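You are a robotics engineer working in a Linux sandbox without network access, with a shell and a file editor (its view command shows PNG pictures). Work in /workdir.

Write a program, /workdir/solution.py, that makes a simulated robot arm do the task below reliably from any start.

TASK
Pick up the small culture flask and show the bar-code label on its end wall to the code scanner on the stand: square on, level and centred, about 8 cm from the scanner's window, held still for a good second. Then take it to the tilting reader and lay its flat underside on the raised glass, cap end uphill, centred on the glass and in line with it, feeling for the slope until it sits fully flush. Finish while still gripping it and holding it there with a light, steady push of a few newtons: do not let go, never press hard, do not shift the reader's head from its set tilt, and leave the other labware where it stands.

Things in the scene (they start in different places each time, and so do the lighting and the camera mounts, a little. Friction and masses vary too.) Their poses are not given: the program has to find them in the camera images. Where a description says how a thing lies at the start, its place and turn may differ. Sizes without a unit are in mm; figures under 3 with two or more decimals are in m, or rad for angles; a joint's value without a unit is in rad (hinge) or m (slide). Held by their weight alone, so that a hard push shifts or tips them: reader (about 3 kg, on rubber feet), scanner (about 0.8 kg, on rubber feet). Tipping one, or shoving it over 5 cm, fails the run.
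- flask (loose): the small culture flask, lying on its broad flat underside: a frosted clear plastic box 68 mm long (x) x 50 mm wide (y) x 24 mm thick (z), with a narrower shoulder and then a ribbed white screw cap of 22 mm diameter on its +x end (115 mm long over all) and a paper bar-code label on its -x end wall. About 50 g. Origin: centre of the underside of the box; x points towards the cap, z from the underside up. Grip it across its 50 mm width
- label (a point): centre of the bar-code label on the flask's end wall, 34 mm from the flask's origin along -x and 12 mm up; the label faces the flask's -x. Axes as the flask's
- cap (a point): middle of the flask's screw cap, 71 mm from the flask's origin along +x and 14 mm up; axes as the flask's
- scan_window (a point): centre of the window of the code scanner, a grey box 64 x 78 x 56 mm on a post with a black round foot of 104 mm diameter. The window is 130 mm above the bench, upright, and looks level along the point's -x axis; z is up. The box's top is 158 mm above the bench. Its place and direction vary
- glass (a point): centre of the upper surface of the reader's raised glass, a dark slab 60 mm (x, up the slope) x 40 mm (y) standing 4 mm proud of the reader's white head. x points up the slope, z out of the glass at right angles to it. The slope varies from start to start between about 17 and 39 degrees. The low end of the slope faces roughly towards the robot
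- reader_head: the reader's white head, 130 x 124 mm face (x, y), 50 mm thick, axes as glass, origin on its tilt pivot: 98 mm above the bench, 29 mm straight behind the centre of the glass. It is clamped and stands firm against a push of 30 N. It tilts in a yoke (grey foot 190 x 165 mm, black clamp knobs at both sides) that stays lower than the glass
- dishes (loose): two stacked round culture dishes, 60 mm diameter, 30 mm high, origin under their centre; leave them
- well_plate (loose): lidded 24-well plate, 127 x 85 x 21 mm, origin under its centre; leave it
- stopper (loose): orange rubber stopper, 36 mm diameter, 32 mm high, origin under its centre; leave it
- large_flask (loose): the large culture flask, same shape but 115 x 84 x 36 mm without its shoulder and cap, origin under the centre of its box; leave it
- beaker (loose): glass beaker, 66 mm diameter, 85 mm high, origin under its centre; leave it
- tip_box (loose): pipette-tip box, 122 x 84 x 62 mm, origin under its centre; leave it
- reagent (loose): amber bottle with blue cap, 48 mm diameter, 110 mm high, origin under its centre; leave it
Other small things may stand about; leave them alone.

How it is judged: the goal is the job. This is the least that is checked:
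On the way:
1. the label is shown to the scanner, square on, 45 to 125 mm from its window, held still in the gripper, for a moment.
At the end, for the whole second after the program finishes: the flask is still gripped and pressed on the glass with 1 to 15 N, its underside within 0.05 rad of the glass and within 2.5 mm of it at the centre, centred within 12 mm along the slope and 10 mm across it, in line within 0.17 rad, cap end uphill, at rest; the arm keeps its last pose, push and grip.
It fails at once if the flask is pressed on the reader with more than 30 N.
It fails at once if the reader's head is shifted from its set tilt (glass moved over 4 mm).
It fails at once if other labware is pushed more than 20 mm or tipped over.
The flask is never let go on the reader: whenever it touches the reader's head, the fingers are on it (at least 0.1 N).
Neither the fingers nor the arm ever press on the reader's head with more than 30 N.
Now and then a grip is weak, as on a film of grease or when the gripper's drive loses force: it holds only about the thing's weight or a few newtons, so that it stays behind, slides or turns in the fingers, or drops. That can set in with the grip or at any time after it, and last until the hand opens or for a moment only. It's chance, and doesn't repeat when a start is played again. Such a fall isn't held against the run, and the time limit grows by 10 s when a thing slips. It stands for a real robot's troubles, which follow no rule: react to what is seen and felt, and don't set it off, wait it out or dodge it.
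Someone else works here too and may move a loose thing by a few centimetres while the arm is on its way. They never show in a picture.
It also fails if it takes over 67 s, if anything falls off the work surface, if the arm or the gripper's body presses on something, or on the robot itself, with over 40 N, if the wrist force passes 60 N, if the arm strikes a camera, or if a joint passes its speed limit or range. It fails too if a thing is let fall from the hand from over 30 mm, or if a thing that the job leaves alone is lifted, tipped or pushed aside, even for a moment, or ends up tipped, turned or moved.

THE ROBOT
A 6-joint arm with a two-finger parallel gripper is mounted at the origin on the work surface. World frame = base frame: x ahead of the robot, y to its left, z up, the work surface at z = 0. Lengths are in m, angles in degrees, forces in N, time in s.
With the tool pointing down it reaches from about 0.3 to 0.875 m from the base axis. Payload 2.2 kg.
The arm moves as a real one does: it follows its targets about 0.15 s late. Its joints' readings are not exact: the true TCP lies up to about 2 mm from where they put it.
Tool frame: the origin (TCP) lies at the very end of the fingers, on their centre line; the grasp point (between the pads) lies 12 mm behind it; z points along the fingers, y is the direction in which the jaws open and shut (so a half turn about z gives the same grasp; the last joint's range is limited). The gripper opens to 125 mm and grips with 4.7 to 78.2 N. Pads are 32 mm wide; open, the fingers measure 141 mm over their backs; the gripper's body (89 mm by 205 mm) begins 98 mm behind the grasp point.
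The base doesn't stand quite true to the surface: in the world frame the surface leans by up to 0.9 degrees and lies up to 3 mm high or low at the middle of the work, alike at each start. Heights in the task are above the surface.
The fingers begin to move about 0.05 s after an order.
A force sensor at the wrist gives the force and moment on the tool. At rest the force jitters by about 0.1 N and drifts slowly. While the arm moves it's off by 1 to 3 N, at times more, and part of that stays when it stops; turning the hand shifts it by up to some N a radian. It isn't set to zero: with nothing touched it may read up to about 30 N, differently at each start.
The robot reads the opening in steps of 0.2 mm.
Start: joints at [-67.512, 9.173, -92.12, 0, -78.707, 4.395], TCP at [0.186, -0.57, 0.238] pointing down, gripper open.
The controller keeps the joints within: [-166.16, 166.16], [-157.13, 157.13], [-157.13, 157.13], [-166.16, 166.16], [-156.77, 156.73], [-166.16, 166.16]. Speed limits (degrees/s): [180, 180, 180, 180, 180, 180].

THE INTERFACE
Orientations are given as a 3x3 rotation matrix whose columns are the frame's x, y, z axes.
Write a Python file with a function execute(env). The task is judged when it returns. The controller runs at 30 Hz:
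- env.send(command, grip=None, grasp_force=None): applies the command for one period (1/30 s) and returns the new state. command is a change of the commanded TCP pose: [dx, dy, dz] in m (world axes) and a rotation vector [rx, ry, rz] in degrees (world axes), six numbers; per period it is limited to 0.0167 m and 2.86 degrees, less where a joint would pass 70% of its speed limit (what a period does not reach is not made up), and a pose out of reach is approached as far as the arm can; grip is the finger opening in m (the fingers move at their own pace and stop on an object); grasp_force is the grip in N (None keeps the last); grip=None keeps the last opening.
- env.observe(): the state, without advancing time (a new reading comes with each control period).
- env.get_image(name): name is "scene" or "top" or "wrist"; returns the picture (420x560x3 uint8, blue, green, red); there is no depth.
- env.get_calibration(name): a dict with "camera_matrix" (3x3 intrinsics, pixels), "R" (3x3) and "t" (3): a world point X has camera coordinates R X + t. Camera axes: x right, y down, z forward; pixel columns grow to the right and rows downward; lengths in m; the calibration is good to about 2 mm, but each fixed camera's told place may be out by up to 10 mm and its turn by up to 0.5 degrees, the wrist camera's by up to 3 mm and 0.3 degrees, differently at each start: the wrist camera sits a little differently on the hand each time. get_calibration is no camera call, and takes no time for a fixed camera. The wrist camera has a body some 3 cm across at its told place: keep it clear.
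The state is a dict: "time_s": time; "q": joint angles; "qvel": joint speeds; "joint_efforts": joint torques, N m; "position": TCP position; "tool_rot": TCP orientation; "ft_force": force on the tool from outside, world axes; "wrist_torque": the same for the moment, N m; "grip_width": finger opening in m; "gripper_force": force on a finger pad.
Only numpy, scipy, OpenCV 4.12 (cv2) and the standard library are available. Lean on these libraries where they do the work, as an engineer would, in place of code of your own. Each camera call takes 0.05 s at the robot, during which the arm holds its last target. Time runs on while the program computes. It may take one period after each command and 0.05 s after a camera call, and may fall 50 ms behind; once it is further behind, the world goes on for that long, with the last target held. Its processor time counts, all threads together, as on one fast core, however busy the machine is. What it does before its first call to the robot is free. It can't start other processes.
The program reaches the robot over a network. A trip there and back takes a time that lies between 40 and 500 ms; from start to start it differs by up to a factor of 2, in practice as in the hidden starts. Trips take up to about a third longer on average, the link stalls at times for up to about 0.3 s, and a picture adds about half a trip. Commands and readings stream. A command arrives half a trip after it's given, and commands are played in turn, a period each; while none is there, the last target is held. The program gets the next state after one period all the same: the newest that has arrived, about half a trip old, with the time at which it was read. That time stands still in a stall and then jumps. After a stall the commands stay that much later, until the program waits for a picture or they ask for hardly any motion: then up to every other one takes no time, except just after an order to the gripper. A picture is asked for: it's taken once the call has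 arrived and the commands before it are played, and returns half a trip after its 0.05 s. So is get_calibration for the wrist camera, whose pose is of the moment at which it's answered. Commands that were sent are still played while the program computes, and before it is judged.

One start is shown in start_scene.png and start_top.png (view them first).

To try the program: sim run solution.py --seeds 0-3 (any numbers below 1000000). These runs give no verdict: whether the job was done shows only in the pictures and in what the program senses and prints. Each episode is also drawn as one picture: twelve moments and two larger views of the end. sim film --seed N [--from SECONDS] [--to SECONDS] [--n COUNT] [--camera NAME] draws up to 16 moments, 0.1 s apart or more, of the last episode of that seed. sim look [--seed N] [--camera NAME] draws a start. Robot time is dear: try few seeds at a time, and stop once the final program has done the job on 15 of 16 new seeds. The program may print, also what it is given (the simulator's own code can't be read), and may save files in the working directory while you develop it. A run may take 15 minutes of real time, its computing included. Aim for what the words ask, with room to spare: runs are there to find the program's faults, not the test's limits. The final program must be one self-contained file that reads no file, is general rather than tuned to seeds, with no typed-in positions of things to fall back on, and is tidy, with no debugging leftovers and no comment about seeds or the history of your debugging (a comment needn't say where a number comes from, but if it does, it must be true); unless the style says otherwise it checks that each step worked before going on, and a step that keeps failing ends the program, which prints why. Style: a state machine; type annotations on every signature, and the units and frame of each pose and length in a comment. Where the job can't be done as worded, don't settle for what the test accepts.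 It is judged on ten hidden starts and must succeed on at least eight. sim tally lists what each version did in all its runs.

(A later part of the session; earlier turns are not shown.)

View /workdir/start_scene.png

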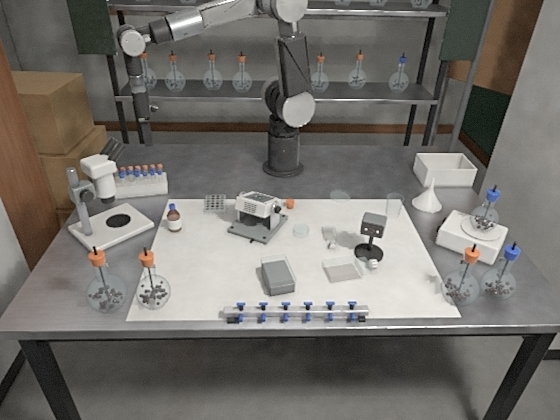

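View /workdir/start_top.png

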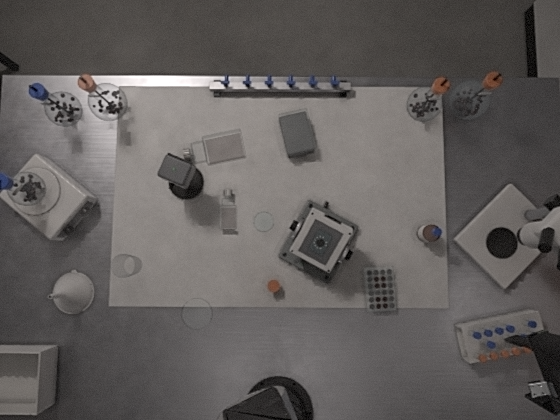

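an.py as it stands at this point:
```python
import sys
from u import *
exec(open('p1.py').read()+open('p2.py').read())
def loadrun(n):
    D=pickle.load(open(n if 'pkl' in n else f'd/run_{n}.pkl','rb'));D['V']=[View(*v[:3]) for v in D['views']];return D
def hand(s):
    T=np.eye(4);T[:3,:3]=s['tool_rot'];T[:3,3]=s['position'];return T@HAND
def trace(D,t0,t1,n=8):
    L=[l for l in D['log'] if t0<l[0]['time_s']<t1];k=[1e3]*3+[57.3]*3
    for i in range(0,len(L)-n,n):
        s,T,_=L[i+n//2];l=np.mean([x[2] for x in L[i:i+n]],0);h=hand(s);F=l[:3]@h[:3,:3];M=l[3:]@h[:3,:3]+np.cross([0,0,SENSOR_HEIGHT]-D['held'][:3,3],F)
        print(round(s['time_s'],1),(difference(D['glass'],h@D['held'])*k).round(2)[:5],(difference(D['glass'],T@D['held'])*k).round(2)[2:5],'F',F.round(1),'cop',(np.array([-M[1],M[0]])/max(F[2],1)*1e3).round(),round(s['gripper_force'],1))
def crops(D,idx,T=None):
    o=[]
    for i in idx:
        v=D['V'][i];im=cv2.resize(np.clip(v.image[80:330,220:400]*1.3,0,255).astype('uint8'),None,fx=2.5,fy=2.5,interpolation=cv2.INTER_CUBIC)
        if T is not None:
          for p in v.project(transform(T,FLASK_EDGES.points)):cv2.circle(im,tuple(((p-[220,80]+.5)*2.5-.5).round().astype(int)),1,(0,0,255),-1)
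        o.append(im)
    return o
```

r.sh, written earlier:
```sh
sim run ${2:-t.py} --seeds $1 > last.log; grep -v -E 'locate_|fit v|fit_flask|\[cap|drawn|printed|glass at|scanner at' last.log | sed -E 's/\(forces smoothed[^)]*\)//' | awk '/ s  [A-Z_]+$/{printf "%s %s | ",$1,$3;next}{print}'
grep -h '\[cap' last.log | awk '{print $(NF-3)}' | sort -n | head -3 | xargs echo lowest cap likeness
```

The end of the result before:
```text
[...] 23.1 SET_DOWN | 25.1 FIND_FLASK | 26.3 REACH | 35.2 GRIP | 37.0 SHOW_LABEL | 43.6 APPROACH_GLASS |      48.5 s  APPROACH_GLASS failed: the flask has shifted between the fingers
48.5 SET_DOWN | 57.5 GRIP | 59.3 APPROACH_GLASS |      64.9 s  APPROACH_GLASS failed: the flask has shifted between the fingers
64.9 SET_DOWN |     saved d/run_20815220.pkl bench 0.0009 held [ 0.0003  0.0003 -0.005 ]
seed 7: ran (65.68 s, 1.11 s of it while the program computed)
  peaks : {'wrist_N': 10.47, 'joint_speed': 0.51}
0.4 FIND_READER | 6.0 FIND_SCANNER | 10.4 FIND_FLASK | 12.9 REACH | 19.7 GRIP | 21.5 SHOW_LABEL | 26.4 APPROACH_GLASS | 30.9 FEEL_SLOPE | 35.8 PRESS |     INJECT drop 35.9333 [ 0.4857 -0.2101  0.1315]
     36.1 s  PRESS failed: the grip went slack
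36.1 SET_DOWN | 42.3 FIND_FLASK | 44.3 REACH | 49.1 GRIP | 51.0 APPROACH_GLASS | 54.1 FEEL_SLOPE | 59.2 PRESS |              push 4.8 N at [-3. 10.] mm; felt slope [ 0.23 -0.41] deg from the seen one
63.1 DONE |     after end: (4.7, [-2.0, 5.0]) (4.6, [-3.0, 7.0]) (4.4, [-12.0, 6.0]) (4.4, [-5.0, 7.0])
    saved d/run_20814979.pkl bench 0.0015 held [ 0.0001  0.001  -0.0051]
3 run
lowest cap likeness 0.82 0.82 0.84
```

```bash
cd /workdir; sed -n '/seed 3: st/,/seed 7/p' last.log | tail -32; sed -n '/seed 0/,/seed 3/p' last.log | grep -A8 34.6; python3 - <<'E'
from an import *
D=loadrun('20815220');i=[k for k,v in enumerate(D['views']) if v[3]>25.2][0]
D0=loadrun('20802876');j=[k for k,v in enumerate(D0['views']) if v[3]>34.7][0]
cv2.imwrite('a.png',grid(crops(D,range(i+1,i+8))+crops(D,[7])+crops(D0,[j+2,j+3]),5))
E
```

View /workdir/a.png

```text
     20.0 s  GRIP
               [fit_flask v7 seen 0.75 at [624.4384 113.9119   0.9355] yaw -54.1 cpu 0.09]
               [cap v8 [0. 0.] 0.99 grip 35.0 ]
     21.8 s  SHOW_LABEL
    INJECT drop 22.9333 [0.63   0.1371 0.1347]
     23.1 s  SHOW_LABEL failed: the grip went slack
     23.1 s  SET_DOWN
     25.1 s  FIND_FLASK
               [fit_flask v9 seen 0.81 at [655.2362 290.9157   0.9355] yaw 133.4 cpu 0.31]
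     26.3 s  REACH
               [fit_flask v10 seen 0.85 at [655.5209 289.8314   0.9355] yaw 133.4 cpu 0.10]
               [fit_flask v11 seen 0.89 at [655.5522 290.0644   0.9355] yaw 133.4 cpu 0.14]
     35.2 s  GRIP
               [fit_flask v12 seen 0.68 at [655.1529 289.8664   0.9355] yaw 133.2 cpu 0.12]
               [cap v13 [0. 0.] 0.98 grip 35.0 ]
     37.0 s  SHOW_LABEL
               [cap v14 [0.75 0.  ] 0.84 grip 35.0 ]
     43.6 s  APPROACH_GLASS
               [cap v15 [1.25 0.  ] 0.82 grip 35.0 ]
     48.5 s  APPROACH_GLASS failed: the flask has shifted between the fingers
     48.5 s  SET_DOWN
               [cap v16 [0. 0.] 0.92 grip 35.0 ]
               [fit_flask v17 seen 0.84 at [655.0361 289.8068   0.9355] yaw 133.3 cpu 0.19]
     57.5 s  GRIP
               [fit_flask v18 seen 0.66 at [655.1421 289.9993   0.9355] yaw 133.3 cpu 0.10]
               [cap v19 [ 0.   -0.25] 0.99 grip 35.0 ]
     59.3 s  APPROACH_GLASS
               [cap v20 [1.25 0.25] 0.82 grip 35.0 ]
     64.9 s  APPROACH_GLASS failed: the flask has shifted between the fingers
     64.9 s  SET_DOWN
    saved d/run_20815220.pkl bench 0.0009 held [ 0.0003  0.0003 -0.005 ]
seed 7: ran (65.68 s, 1.11 s of it while the program computed)
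     34.6 s  FIND_FLASK
               [fit_flask v14 seen 0.93 at [ 581.6232 -111.1107    1.2813] yaw -28.1 cpu 0.21]
     36.4 s  REACH
               [fit_flask v15 seen 0.91 at [ 582.3728 -110.1065    1.2813] yaw -28.2 cpu 0.15]
               [fit_flask v16 seen 0.87 at [ 582.2249 -109.9844    1.2813] yaw -28.1 cpu 0.13]
     42.2 s  GRIP
               [fit_flask v17 seen 0.78 at [ 582.2897 -110.3605    1.2812] yaw -28.2 cpu 0.11]
               [cap v18 [0. 0.] 0.99 grip 35.0 ]
     44.3 s  APPROACH_GLASS
```

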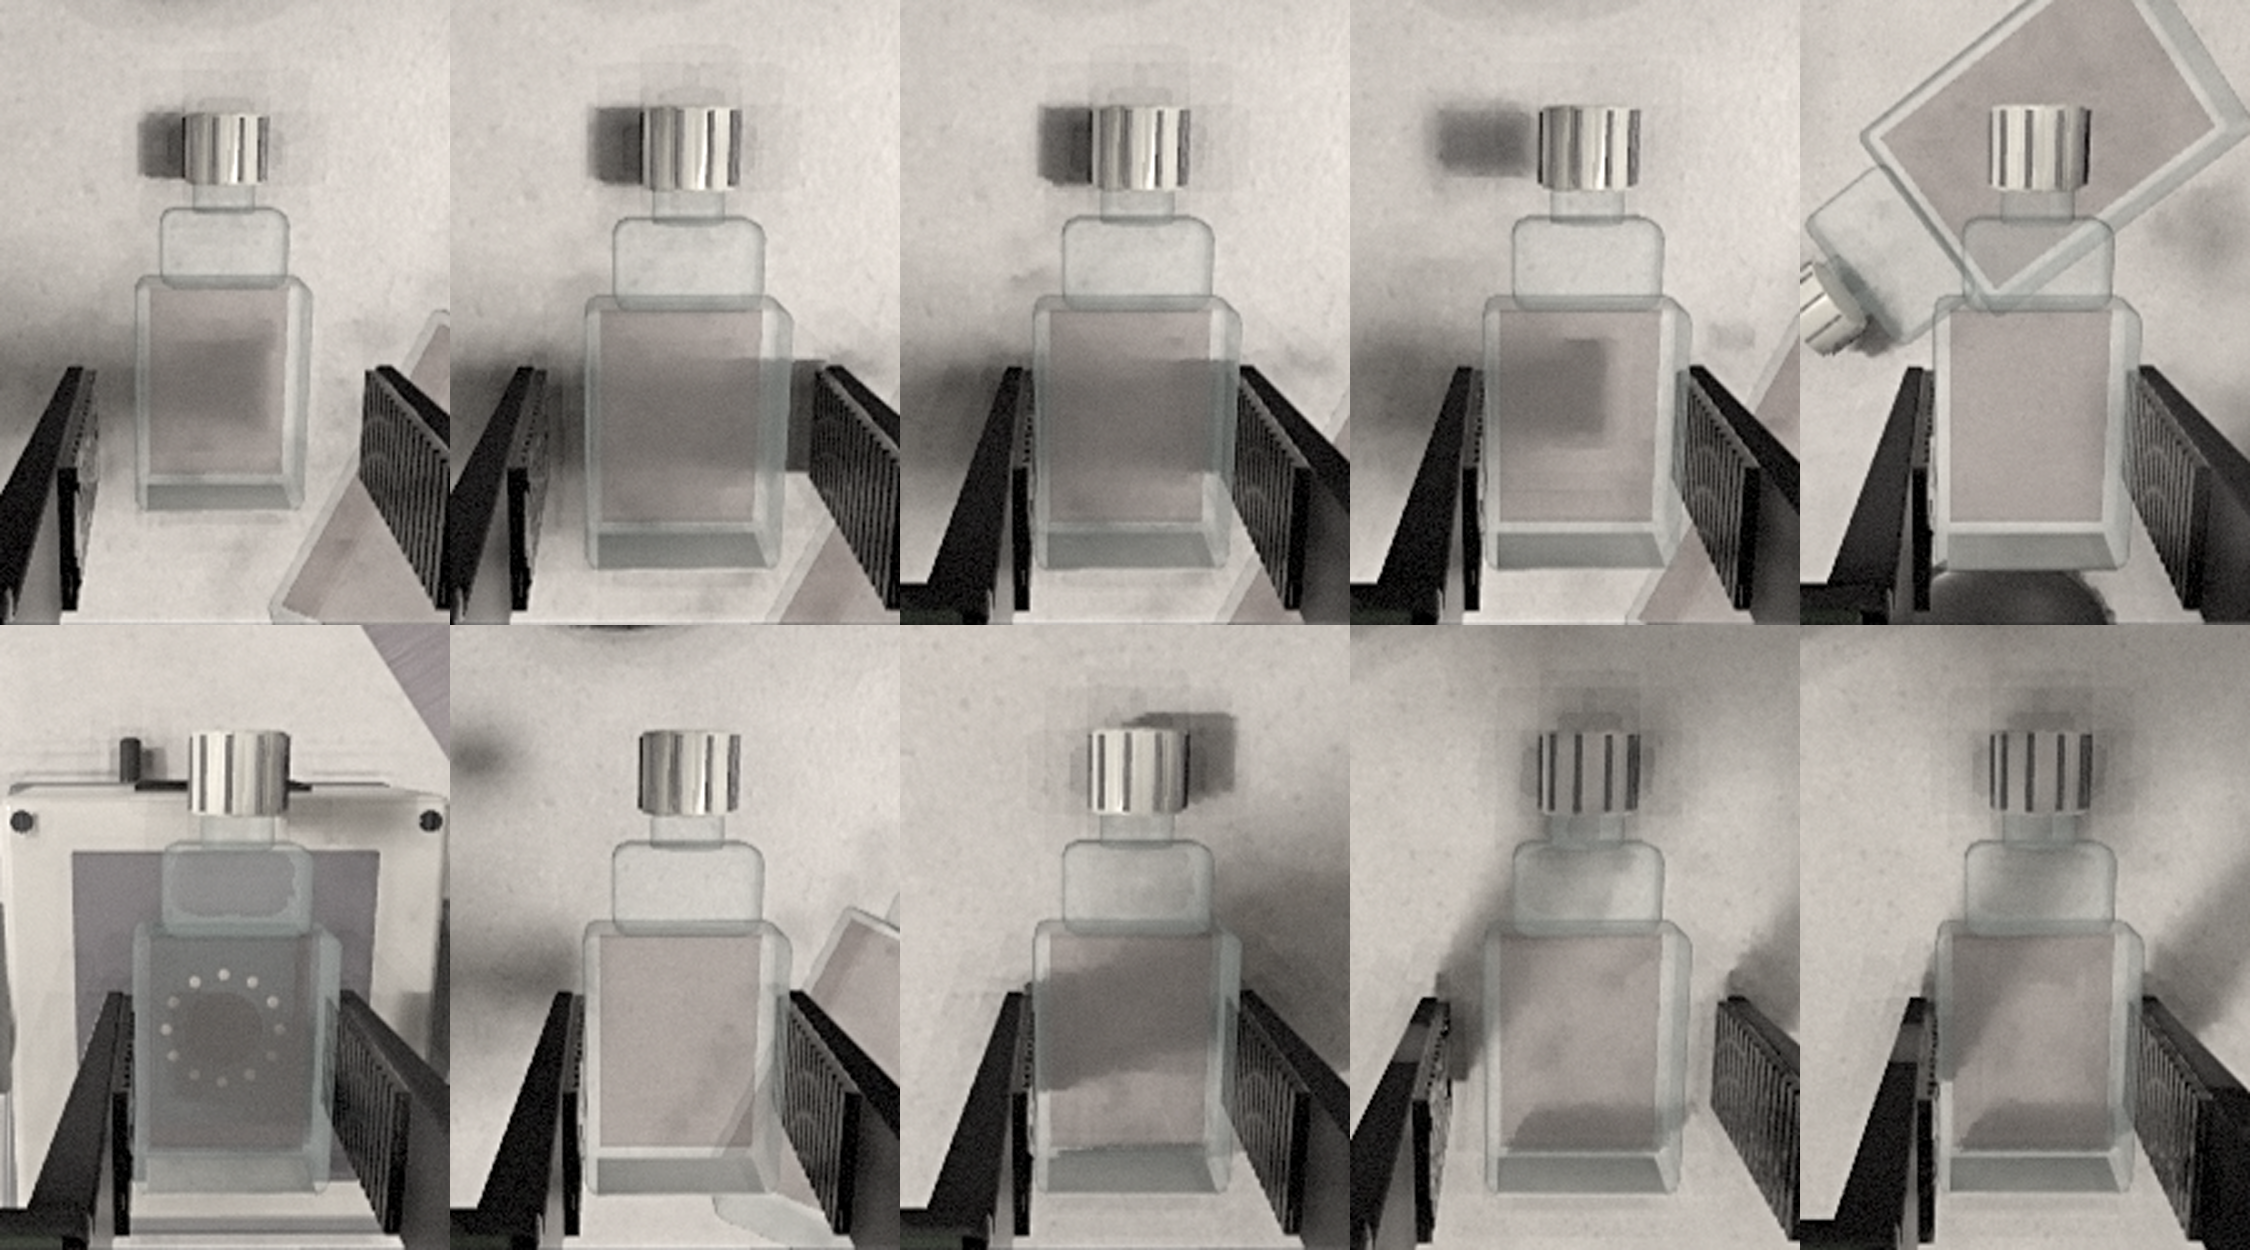

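```bash
cd /workdir; cat p1.py
```

```bash
cd /workdir; wc p1.py p2.py; sed -n 1,330p p2.py
```

```bash
cd /workdir; sed -n '331,$p' p2.py
```

```bash
cd /workdir; cat dev.py r.sh ed.py; sim tally
```

```text
"""Show a culture flask's label to the code scanner, then hold the flask flush on the reader.

Conventions: lengths in m, angles in rad, forces in N, times in s, unless a comment says
otherwise. A pose is a 4x4 matrix; "X in Y" takes coordinates from frame X to frame Y. The
frames are the task's own (world, tool, flask, glass), plus "scanner": origin at the centre of
the top of the scanner's box, x along its line of sight, z up.
"""
from __future__ import annotations

from dataclasses import dataclass
from enum import Enum, auto
from functools import cached_property
from typing import Any, Callable, Iterable, Iterator, Sequence

import cv2
import numpy as np
from scipy.optimize import least_squares
from scipy.spatial.transform import Rotation

Array = np.ndarray
cv2.setNumThreads(1)

# ---------------------------------------------------------------------------- dimensions
FLASK_WIDTH = 0.050                     # m, along flask y
LABEL = (-0.034, 0.0, 0.012)            # m, flask frame
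CAP_TOP = (0.072, 0.002, 0.025)         # m, flask frame: middle of the ribs seen from above
SCANNER_TOP = 0.158                     # m above the bench
WINDOW = (0.036, 0.0, -0.028)           # m, scanner frame
PIVOT_HEIGHT = 0.098                    # m above the bench
PIVOT_DEPTH = 0.029                     # m, behind the glass along glass -z
MID_SLOPE = np.radians(28)              # rad, middle of the reader's range of tilt
REACH = (0.25, 0.875)                   # m from the base axis: where things are looked for


# ---------------------------------------------------------------------------- geometry
def pose(xyz: Sequence[float] = (0, 0, 0), yaw: float = 0, pitch: float = 0,
         roll: float = 0) -> Array:
    """Pose at xyz (m, parent frame), turned about its z, then y, then x (rad)."""
    result = np.eye(4)
    result[:3, :3] = Rotation.from_euler("ZYX", [yaw, pitch, roll]).as_matrix()
    result[:3, 3] = xyz
    return result


def transform(frame: Array, points: Array) -> Array:
    """Points (m) given in a frame, expressed in that frame's parent."""
    return np.asarray(points) @ frame[:3, :3].T + frame[:3, 3]


def heading(frame: Array) -> float:
    """Direction of a frame's x axis about its parent's z (rad)."""
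    return float(np.arctan2(frame[1, 0], frame[0, 0]))


def bearing(frame: Array) -> float:
    """Direction from the robot's base to a world pose (rad about world z)."""
    return float(np.arctan2(frame[1, 3], frame[0, 3]))


def wrap(angle: float) -> float:
    """The same angle within -pi..pi (rad)."""
    return (angle + np.pi) % (2 * np.pi) - np.pi


def at_height(frame: Array, z: float) -> Array:
    """A copy of a world pose at world height z (m)."""
    result = frame.copy()
    result[2, 3] = z
    return result


def nudged(frame: Array, step: Array) -> Array:
    """A pose shifted by step[:3] (m) and turned by the vector step[3:] (rad), in its own axes."""
    change = np.eye(4)
    change[:3, :3] = cv2.Rodrigues(np.asarray(step[3:], float))[0]
    change[:3, 3] = step[:3]
    return frame @ change


def difference(start: Array, end: Array) -> Array:
    """The step (m, rad; axes of start) that nudges one pose onto another."""
    change = np.linalg.inv(start) @ end
    return np.r_[change[:3, 3], Rotation.from_matrix(change[:3, :3]).as_rotvec()]


def crossing(lines: Sequence[tuple[Array, Array]]) -> Array:
    """The point (m) nearest to lines that are each given by two points in the same frame."""
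    across = [np.eye(3) - np.outer(b - a, b - a) / ((b - a) @ (b - a)) for a, b in lines]
    return np.linalg.solve(sum(across), sum(m @ a for m, (a, _) in zip(across, lines)))


# ---------------------------------------------------------------------------- pictures
@dataclass
class View:
    """A picture with its calibration."""
    image: Array        # blue, green, red
    matrix: Array       # intrinsics, pixels
    camera: Array       # pose: camera in world

    @cached_property
    def shades(self) -> Array:
        """The picture in grey, slightly smoothed."""
        return cv2.GaussianBlur(grey(self.image.astype(np.float32)), (0, 0), 0.6)

    def project(self, points: Array) -> Array:
        """Pixels of world points (m)."""
        rays = (points - self.camera[:3, 3]) @ self.camera[:3, :3] @ self.matrix.T
        return rays[..., :2] / rays[..., 2:]

    def rectify(self, plane: Array, half: float, step: float) -> Array:
        """Log brightness of the x-y plane of a world pose, +-half m, at step m per pixel.

        Columns follow the plane's x and rows its y.
        """
        count = round(half / step)
        grid = np.array([[step, 0, -count * step], [0, step, -count * step], [0, 0, 0], [0, 0, 1]])
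        homography = self.matrix @ (np.linalg.inv(self.camera) @ plane @ grid)[:3]
        footprint = np.linalg.norm(plane[:3, 3] - self.camera[:3, 3]) / self.matrix[0, 0]
        smooth = cv2.GaussianBlur(self.image.astype(np.float32), (0, 0),
                                  max(0.4 * step / footprint, 0.4))
        flat = cv2.warpPerspective(smooth, homography, (2 * count + 1,) * 2,
                                   flags=cv2.INTER_LINEAR | cv2.WARP_INVERSE_MAP,
                                   borderMode=cv2.BORDER_REPLICATE)
        return np.log(flat + 8)


def grey(image: Array) -> Array:
    """Mean of the colour channels."""
    return cv2.transform(image, np.full((1, 3), 1 / 3))


def detail(image: Array, sigma: float) -> Array:
    """What is left of an image without its slow changes (sigma in pixels)."""
    return image - cv2.GaussianBlur(image, (0, 0), sigma)


def paint(patches: Iterable[tuple[Array, float]], half: float, step: float,
          yaw: float = 0) -> Array:
    """Template of +-half m at step m per pixel from (outline in m, shade) pairs, turned by yaw."""
    count, fine = round(half / step), 3
    canvas = np.zeros(((2 * count + 1) * fine,) * 2, np.float32)
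    turn = np.array([[np.cos(yaw), np.sin(yaw)], [-np.sin(yaw), np.cos(yaw)]])
    for outline, shade in patches:
        pixels = (outline @ turn / step + count) * fine + 1
        cv2.fillPoly(canvas, [np.round(pixels * 16).astype(np.int32)], shade, shift=4)
    return cv2.resize(canvas, (2 * count + 1,) * 2, interpolation=cv2.INTER_AREA)


def box(x0: float, x1: float, half_y: float) -> Array:
    """Anticlockwise outline of a rectangle symmetric about the x axis (given in mm, returned in m)."""
    return np.array([[x0, -half_y], [x1, -half_y], [x1, half_y], [x0, half_y]]) / 1000


def disc(radius: float, x: float = 0, y: float = 0) -> Array:
    """Anticlockwise outline of a circle (given in mm, returned in m)."""
    angles = np.linspace(0, 2 * np.pi, 20, endpoint=False)
    return (radius * np.c_[np.cos(angles), np.sin(angles)] + [x, y]) / 1000


def correlate(image: Array, template: Array, same_contrast: bool = False) -> Array:
    """Likeness (up to 1) of a template at every pixel, judged around the template's features.

    With same_contrast, the image must match the template's contrast as well as its shape.
    """
    strong = (np.abs(template) > 0.08 * np.abs(template).max()).astype(np.uint8)
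    support = cv2.morphologyEx(strong, cv2.MORPH_CLOSE, np.ones((5, 5))).astype(np.float32)
    template = support * (template - (template * support).sum() / support.sum())
    product = cv2.filter2D(image, -1, template)
    own, seen = float((template ** 2).sum()), np.maximum(cv2.filter2D(image ** 2, -1, support), 0)
    return 2 * product / (own + seen) if same_contrast else product / np.sqrt(own * (seen + own / 20))


def best_poses(scores: Array, yaws: Array, plane: Array, step: float,
               count: int) -> list[tuple[float, Array]]:
    """Best separate (score, world pose) pairs of a yaw x row x column stack over a plane."""
    best = scores.max(axis=0)
    found = []
    for _ in range(count):
        row, column = np.unravel_index(best.argmax(), best.shape)
        x, y = (np.array([column, row]) - len(best) // 2) * step
        found.append((float(best[row, column]),
                      plane @ pose((x, y, 0), yaws[scores[:, row, column].argmax()])))
        cv2.circle(best, (int(column), int(row)), round(0.07 / step), -9.0, -1)
    return found


def within_reach(plane: Array, size: int, step: float) -> Array:
    """Mask of the pixels of a rectified level plane that lie in the arm's forward reach."""
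    x, y = np.meshgrid(*[(np.arange(size) - size // 2) * step] * 2)
    world = transform(plane, np.dstack([x, y, 0 * x]))
    radius = np.hypot(world[..., 0], world[..., 1])
    return (radius > REACH[0]) & (radius < REACH[1]) & (world[..., 0] > 0.1)


# ---------------------------------------------------------------------------- edge fitting
class Edge(Enum):
    """Look of a model edge, walking along it and seen from above."""
    DARK_LEFT = auto()
    EITHER = auto()
    DARK_LINE = auto()


@dataclass
class Model:
    """Short pieces of a thing's visible edges."""
    points: Array       # m, the thing's frame
    tangents: Array     # unit vectors, the thing's frame
    kinds: Array        # Edge values
    groups: Array       # numbers of the groups of edges, each of which must show


Line = tuple[Sequence[float], Sequence[float], Edge]    # start and end (mm, the thing's frame), look


def edge_model(*groups: Iterable[Line]) -> Model:
    """Model from groups of lines."""
    pieces = []
    for number, lines in enumerate(groups):
        for start, end, kind in lines:
            span = np.subtract(end, start)
            count = max(int(np.linalg.norm(span) / 4), 2)
            pieces += [((start + share * span) / 1000, span / np.linalg.norm(span), kind.value, number)
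                       for share in (np.arange(count) + 0.5) / count]
    return Model(*map(np.array, zip(*pieces)))


def lengthwise(x0: float, x1: float, y: float, z: float, kind: Edge) -> Line:
    """A line along x (mm), running so that the side nearer y = 0 is on its left."""
    return ((x0, y, z), (x1, y, z), kind) if y < 0 else ((x1, y, z), (x0, y, z), kind)


def crosswise(x: float, half_y: float, z: float, kind: Edge) -> Line:
    """A line along y (mm), with -x on its left; a negative half_y puts +x on its left."""
    return (x, -half_y, z), (x, half_y, z), kind


def find_edges(view: View, model: Model, placed: Array, reach: float) -> tuple[Array, Array, Array]:
    """Search up to reach pixels across each piece of a model placed in the world.

    Returns the pixels found, the search directions, and weights (0 where nothing shows).
    """
    centre = view.project(transform(placed, model.points))
    along = view.project(transform(placed, model.points + 1e-3 * model.tangents)) - centre
    along /= np.linalg.norm(along, axis=1, keepdims=True)
    across = np.c_[-along[:, 1], along[:, 0]]
    offsets = np.arange(-reach - 1.5, reach + 1.75, 0.5)
    line = centre[:, None] + offsets[None, :, None] * across[:, None]
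    profile = np.mean([cv2.remap(view.shades, (line + shift * along[:, None]).astype(np.float32),
                                 None, cv2.INTER_LINEAR, borderMode=cv2.BORDER_REPLICATE)
                       for shift in (-2, -1, 0, 1, 2)], axis=0)
    slope = profile[:, 4:] - profile[:, :-4]
    dip = 2 * (np.minimum(profile[:, 4:], profile[:, :-4]) - profile[:, 2:-2])
    kinds = model.kinds[:, None]
    response = np.select([kinds == Edge.DARK_LEFT.value, kinds == Edge.EITHER.value],
                         [slope, np.abs(slope)], dip)
    before, middle, after = response[:, :-2], response[:, 1:-1], response[:, 2:]
    offsets = offsets[3:-3]
    peaks = np.where((middle >= before) & (middle > after), middle, 0)
    pick = (np.arange(len(centre)), (peaks * np.exp(-(offsets / reach) ** 2)).argmax(axis=1))
    bend = np.minimum(before[pick] - 2 * middle[pick] + after[pick], -1e-6)
    shift = offsets[pick[1]] + np.clip(0.25 * (before[pick] - after[pick]) / bend, -0.5, 0.5)
    contrast = peaks[pick] / (profile.mean(axis=1) + 8)
    return centre + shift[:, None] * across, across, np.clip((contrast - 0.025) / 0.05, 0, 1)


def fit_edges(views: Sequence[View], model: Model, guess: Array, free: Sequence[int],
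              reaches: Sequence[float] = (5, 3, 2)) -> tuple[Array, float]:
    """Refine a world pose over the free entries of a nudge (x, y, z, roll, pitch, yaw).

    Returns the pose and the share of the model's edges that are seen where it puts them (the
    geometric mean over its groups).
    """
    scale = np.eye(6)[list(free)] * [1e-3, 1e-3, 1e-3, 0.02, 0.02, 0.02]

    def misses(amounts: Array) -> Array:
        """Distances (pixels) between the nudged model and the edges found."""
        points = transform(nudged(guess, amounts @ scale), model.points)
        return np.concatenate([((view.project(points) - pixels) * across).sum(axis=1)
                               for view, (pixels, across, _) in zip(views, found)])

    def residuals(amounts: Array) -> Array:
        """Weighted misses, and a faint pull towards the guess."""
        return np.r_[weights * misses(amounts), 0.03 * amounts]

    for reach in reaches:
        found = [find_edges(view, model, guess, reach) for view in views]
        weights = np.concatenate([weight for _, _, weight in found])
        amounts = least_squares(residuals, np.zeros(len(free)), loss="cauchy",
                                f_scale=reach / 5, max_nfev=10, xtol=1e-3, ftol=1e-3).x
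        seen = (np.abs(misses(amounts)) < 0.9) & (weights > 0.2)
        guess = nudged(guess, amounts @ scale)
    groups = np.tile(model.groups, len(views))
    shares = np.bincount(groups, seen) / np.bincount(groups)
    return guess, float(shares.prod() ** (1 / len(shares)))


# ---------------------------------------------------------------------------- the reader
# Outlines and edges are in mm in the glass frame: white face, grey panel, glass, lamps, lens.
READER_LOOK = [(box(-65, 65, 62), 0.5), (box(-50, 50, 42), -0.3), (box(-30, 30, 20), -0.4),
               (disc(11), -0.9)] + [(disc(1.8, 16 * np.cos(a), 16 * np.sin(a)), 0.6)
                                    for a in np.radians(np.arange(0, 360, 30))]
READER_EDGES = edge_model(
    [lengthwise(-48, 48, y, -3.7, Edge.DARK_LEFT) for y in (-42, 42)],
    [crosswise(50 * side, 40 * side, -3.7, Edge.DARK_LEFT) for side in (-1, 1)],
    [((*start, 0), (*end, 0), Edge.DARK_LEFT) for start, end in 1000 * disc(11).reshape(-1, 2, 2)])
BENCH_MIDDLE = (0.5, 0.0)               # m, world: centre of the rectified overview


def spot_readers(top: View) -> list[Array]:
    """Likely rough poses of the glass in the world, best first."""
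    step, plane = 0.004, pose((*BENCH_MIDDLE, PIVOT_HEIGHT + PIVOT_DEPTH * np.cos(MID_SLOPE)))
    image = np.clip(detail(grey(top.rectify(plane, 0.6, step)), 4), -0.3, 0.3)
    look = [(outline * [0.92, 1], shade) for outline, shade in READER_LOOK]
    yaws = np.radians(np.arange(-90, 90, 7.5))
    scores = np.array([correlate(image, detail(paint(look, 0.09, step, yaw), 4))
                       for yaw in yaws]) * within_reach(plane, len(image), step)
    found = [place for _, place in best_poses(scores, yaws, plane, step, 2)]
    return [pose(place[:3, 3], bearing(place), -MID_SLOPE) for place in found]


def locate_reader(view: View, rough: Array) -> tuple[Array, float]:
    """Glass in world, and the share of its edges seen, from a wrist picture and a rough pose."""
    step, yaws = 0.002, np.radians(np.arange(-60, 61, 5))
    image = np.clip(detail(grey(view.rectify(rough, 0.13, step)), 4), -0.3, 0.3)
    scores = np.array([correlate(image, detail(paint(READER_LOOK, 0.09, step, yaw), 4))
                       for yaw in yaws])
    _, place = best_poses(scores, yaws, rough, step, 1)[0]
    sight = place[:3, 3] - view.camera[:3, 3]
    centre = place[:3, 3] + sight * (rough[2, 3] - place[2, 3]) / sight[2]
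    fits = [fit_edges([view], READER_EDGES, pose(centre, heading(place), -slope),
                      (0, 1, 2, 4, 5), (9, 5, 2)) for slope in MID_SLOPE + np.radians([-7, 7])]
    return max(fits, key=lambda fit: fit[1])


# ---------------------------------------------------------------------------- the scanner
# mm, scanner frame: the outline of the box from above, with the black bezel at its front.
SCANNER_EDGES = edge_model([lengthwise(-25, 29, y, -4, Edge.EITHER) for y in (-39, 39)]
                           + [crosswise(x, 32, -4, Edge.EITHER) for x in (-32, 36)])
# Foot, post and box as upright cylinders: radius, from and to height (mm), log brightness.
SCANNER_PARTS = ((52, 0, 12, -1.0), (7, 12, 102, -1.0), (39, 102, 158, -0.7))
LAMP_TINT = 0.04                        # least log green over red and blue, in a wrist picture
LAMP_RISE = 0.001                       # m, the green lamp above the top of the box


def scanner_likeness(view: View, rough: Array) -> float:
    """How well a fixed camera's picture shows the scanner's dark shape near a rough world pose."""
    half, slack = 42, 8                 # pixels
    middle = view.project(transform(rough, [0, 0, -SCANNER_TOP / 2]))
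    template = np.zeros((2 * half + 1,) * 2, np.float32)
    for radius, low, high, shade in SCANNER_PARTS:
        corners = [(*xy, z / 1000 - SCANNER_TOP) for xy in disc(radius) for z in (low, high)]
        pixels = (view.project(transform(rough, corners)) - middle + half) * 16
        cv2.fillConvexPoly(template, cv2.convexHull(pixels.astype(np.int32)), shade, shift=4)
    patch = cv2.getRectSubPix(view.image, (2 * (half + slack) + 1,) * 2, tuple(middle))
    image = cv2.GaussianBlur(detail(np.log(grey(patch.astype(np.float32)) + 8), 6), (0, 0), 1.5)
    scores = correlate(image, cv2.GaussianBlur(detail(template, 6), (0, 0), 1.5))
    return float(scores[half:-half, half:-half].max())


def spot_scanners(top: View, scene: View) -> list[Array]:
    """Likely rough poses of the scanner in the world (yaw unknown), best first."""
    step = 0.005
    total = 0
    for view in (top, scene):
        for radius, low, high, _ in SCANNER_PARTS[::2]:
            image = grey(view.rectify(pose((*BENCH_MIDDLE, (low + high) / 2000)), 0.65, step))
            inner = paint([(disc(radius - 5), 1)], 0.09, step)
            outer = paint([(disc(radius + 30), 1), (disc(radius + 8), 0)], 0.09, step)
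            darker = cv2.filter2D(image, -1, outer / outer.sum() - inner / inner.sum())
            total = total + np.sqrt(np.maximum(cv2.dilate(darker, np.ones((5, 5))), 0))
    plane = pose((*BENCH_MIDDLE, SCANNER_TOP))
    scores = cv2.GaussianBlur(total, (0, 0), 2) * within_reach(plane, len(total), step)
    ranked = []
    for _, place in best_poses(scores[None], np.zeros(1), plane, step, 8):
        lamp, green = find_lamp(top, place, 0.045)
        score = scanner_likeness(top, place) + scanner_likeness(scene, place) + 15 * min(green, 0.04)
        ranked.append((score, pose(lamp - [0, 0, LAMP_RISE]) if green > 0.02 else place))
    return [place for _, place in sorted(ranked, key=lambda entry: -entry[0])[:3]]


def find_lamp(view: View, rough: Array, half: float) -> tuple[Array, float]:
    """The greenest spot within half m of a rough scanner pose: world point (m), and its tint."""
    step, plane = 0.001, rough @ pose((0, 0, LAMP_RISE))
    blue, green, red = cv2.split(view.rectify(plane, half + 0.02, step))
    tint = detail(cv2.GaussianBlur(green - (blue + red) / 2, (0, 0), 2.5), 10)[20:-20, 20:-20]
    _, peak, _, (column, row) = cv2.minMaxLoc(tint)
    _, labels = cv2.connectedComponents((tint >= peak - abs(peak) / 2).astype(np.uint8))
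    rows, columns = np.nonzero(labels == labels[row, column])
    x, y = (np.array([columns.mean(), rows.mean()]) - len(tint) // 2) * step
    return transform(plane, [x, y, 0]), peak


def locate_scanner(view: View, rough: Array) -> tuple[Array, float]:
    """Scanner in world, and the share of its edges seen, from a wrist picture taken above it."""
    lamp, green = find_lamp(view, rough, 0.09)
    if green < LAMP_TINT:
        return rough, 0.0
    centre = lamp - [0, 0, LAMP_RISE]
    step, plane = 0.001, pose(centre - [0, 0, 0.004])
    image = grey(view.rectify(plane, 0.06, step))
    slopes = np.dstack(np.gradient(cv2.GaussianBlur(image, (0, 0), 1.5))[::-1])

    def sample(source: Array, points: Array, yaw: float) -> Array:
        """Values of a rectified image at points (m, scanner frame) turned by yaw."""
        pixels = transform(pose(yaw=yaw), points)[None, :, :2] / step + len(image) // 2
        return cv2.remap(source, pixels.astype(np.float32), None, cv2.INTER_LINEAR)[0]

    def outline_score(yaw: float) -> float:
        """How strongly the picture changes across the outline rather than along it."""
        along = transform(pose(yaw=yaw), SCANNER_EDGES.tangents)[:, :2]
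        slope = sample(slopes, SCANNER_EDGES.points, yaw)
        across = np.abs(slope[:, 0] * along[:, 1] - slope[:, 1] * along[:, 0])
        return float(np.minimum(across - np.abs((slope * along).sum(axis=1)), 0.1).mean())

    yaw = max(np.radians(np.arange(0, 360, 3)), key=outline_score)
    bezel = np.array([(0.0345, y, 0) for y in np.linspace(-0.03, 0.03, 21)])
    yaw = min((yaw, yaw + np.pi), key=lambda a: np.percentile(sample(image, bezel, a), 75))
    return fit_edges([view], SCANNER_EDGES, pose(centre, yaw), (0, 1, 5), (3, 2))


def shows_window(view: View, scanner: Array) -> bool:
    """Whether the scanner's front, seen from ahead, has the window's two pale lamps."""
    step = 0.001
    front = grey(view.rectify(scanner @ pose(WINDOW, pitch=np.pi / 2), 0.04, step))
    lamps = paint([(disc(4.5, 0, y), 1) for y in (-19, 19)], 0.032, step)
    return bool(correlate(detail(front, 5), detail(lamps, 5))[32:-32, 32:-32].max() > 0.4)


# ---------------------------------------------------------------------------- the flask
# mm, flask frame: sides of the medium, the shoulder and the box; ends of the medium, the label,
# the shoulder and the cap; rear and front halves of the cap's ribs.
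FLASK_EDGES = edge_model(
    [lengthwise(-28, 28, y, 5, Edge.DARK_LEFT) for y in (-20.9, 20.9)]
    + [lengthwise(38, 52, y, 21, Edge.DARK_LINE) for y in (-17.1, 17.6)]
    + [lengthwise(-29, 29, 24.7, 21.5, Edge.DARK_LINE)],
    [crosswise(30.3 * side, 19 * side, 5, Edge.DARK_LEFT) for side in (-1, 1)]
    + [crosswise(-34.2, -18, 21, Edge.DARK_LEFT), crosswise(-33.7, 18, 4, Edge.DARK_LEFT),
       crosswise(55.3, 13, 21, Edge.DARK_LINE)]
    + [crosswise(x, 8, 21, Edge.EITHER) for x in (62.6, 81.1)],
    *([lengthwise(x, x + 8, y, z, Edge.DARK_LINE) for y, z in ((-3.5, 24.7), (3.5, 24.7), (9.2, 20.6))]
      for x in (64, 72)))
FLASK_SEEN = 0.52                       # share of these edges that a true sighting shows
# The same from above, as log brightness and as log red over green, against the bench.
FLASK_SHADES = [(box(-35, 35, 25), -0.08), (box(34, 56, 18), -0.04), (box(-35, 30, 21), -0.2),
                (box(60, 81, 12), -0.18)]
FLASK_TINT = [(box(-35, 35, 25), -0.004), (box(34, 56, 18), -0.012), (box(-30, 30, 21), 0.02)]


def spot_flasks(view: View, around: Array, half: float, step: float, yaws: Array,
                count: int) -> list[tuple[float, Array]]:
    """Likely (score, flask in world) pairs within half m of a pose on the bench, best first."""
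    lift, middle = 0.008, 0.022         # m, flask frame: z and x of the templates' centre
    plane = pose(around[:3, 3] + [0, 0, lift])
    colours = view.rectify(plane, half, step)
    sigma, blur = 0.027 / step, 0.004 / step
    layers = ((grey(colours), FLASK_SHADES, 0.3),
              (colours[..., 2] - colours[..., 1], FLASK_TINT, 0.1))
    scores = np.zeros((len(yaws), *colours.shape[:2]), np.float32)
    for image, look, limit in layers:
        image = cv2.GaussianBlur(np.clip(detail(image, sigma), -limit, limit), (0, 0), blur)
        centred = [(outline - [middle, 0], value) for outline, value in look]
        for score, yaw in zip(scores, yaws):
            template = detail(paint(centred, 0.09, step, yaw), sigma)
            score += correlate(image, cv2.GaussianBlur(template, (0, 0), blur), True) / 2
    scores *= within_reach(plane, scores.shape[1], step)
    return [(score, place @ pose((-middle, 0, -lift)))
            for score, place in best_poses(scores, yaws, plane, step, count)]


def fit_flask(view: View, guess: Array, turn: float = 0.03) -> tuple[Array, float]:
    """Flask in world, and the share of its edges seen, sliding a guess over its support.

    The guess may be out by some mm, and by about turn (rad) in yaw.
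    """
    def best_from(starts: Iterable[Array]) -> tuple[Array, float]:
        """The best of the fits from several world poses."""
        return max((fit_edges([view], FLASK_EDGES, start, (0, 1, 5), (4, 2)) for start in starts),
                   key=lambda fit: fit[1])

    yaws = np.linspace(-turn, turn, 2 * round(turn / 0.05) + 1)
    aligned, _ = best_from(guess @ pose(yaw=yaw) for yaw in yaws)
    return best_from(aligned @ pose((x, 0, 0)) for x in (0, 0.004, -0.004, 0.008, -0.008))


def locate_flask(view: View, around: Array, half: float) -> tuple[Array, float]:
    """As fit_flask, but searching a wrist picture within half m of a pose on the bench."""
    found = spot_flasks(view, around, half, 0.004, np.radians(np.arange(0, 360, 8)), 3)
    return max((fit_flask(view, guess, 0.2) for score, guess in found if score > found[0][0] - 0.15),
               key=lambda fit: fit[1])


def cap_shift(before: View, flask: Array, after: View) -> tuple[Array, float]:
    """How far the ribbed cap has moved between two wrist pictures (pixels), and its likeness.

    flask is the flask in world in the first picture.
    """
    def ribs(view: View, size: Array) -> Array:
        """Dark upright lines in a patch (pixels) around the cap, enlarged."""
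        filled = cv2.morphologyEx(view.shades, cv2.MORPH_CLOSE, np.ones((1, 7)))
        depth = np.minimum(np.log((filled + 8) / (view.shades + 8)), 0.25)
        patch = cv2.getRectSubPix(depth, tuple(size.tolist()), centre)
        return cv2.resize(patch, None, fx=zoom, fy=zoom, interpolation=cv2.INTER_CUBIC)

    zoom, size, slack = 4, np.array([28, 48]), np.array([6, 44])
    centre = tuple(before.project(transform(flask, CAP_TOP)))
    scores = cv2.matchTemplate(ribs(after, size + 2 * slack), ribs(before, size), cv2.TM_CCOEFF_NORMED)
    _, likeness, _, place = cv2.minMaxLoc(scores)
    return np.array(place) / zoom - slack, likeness
```

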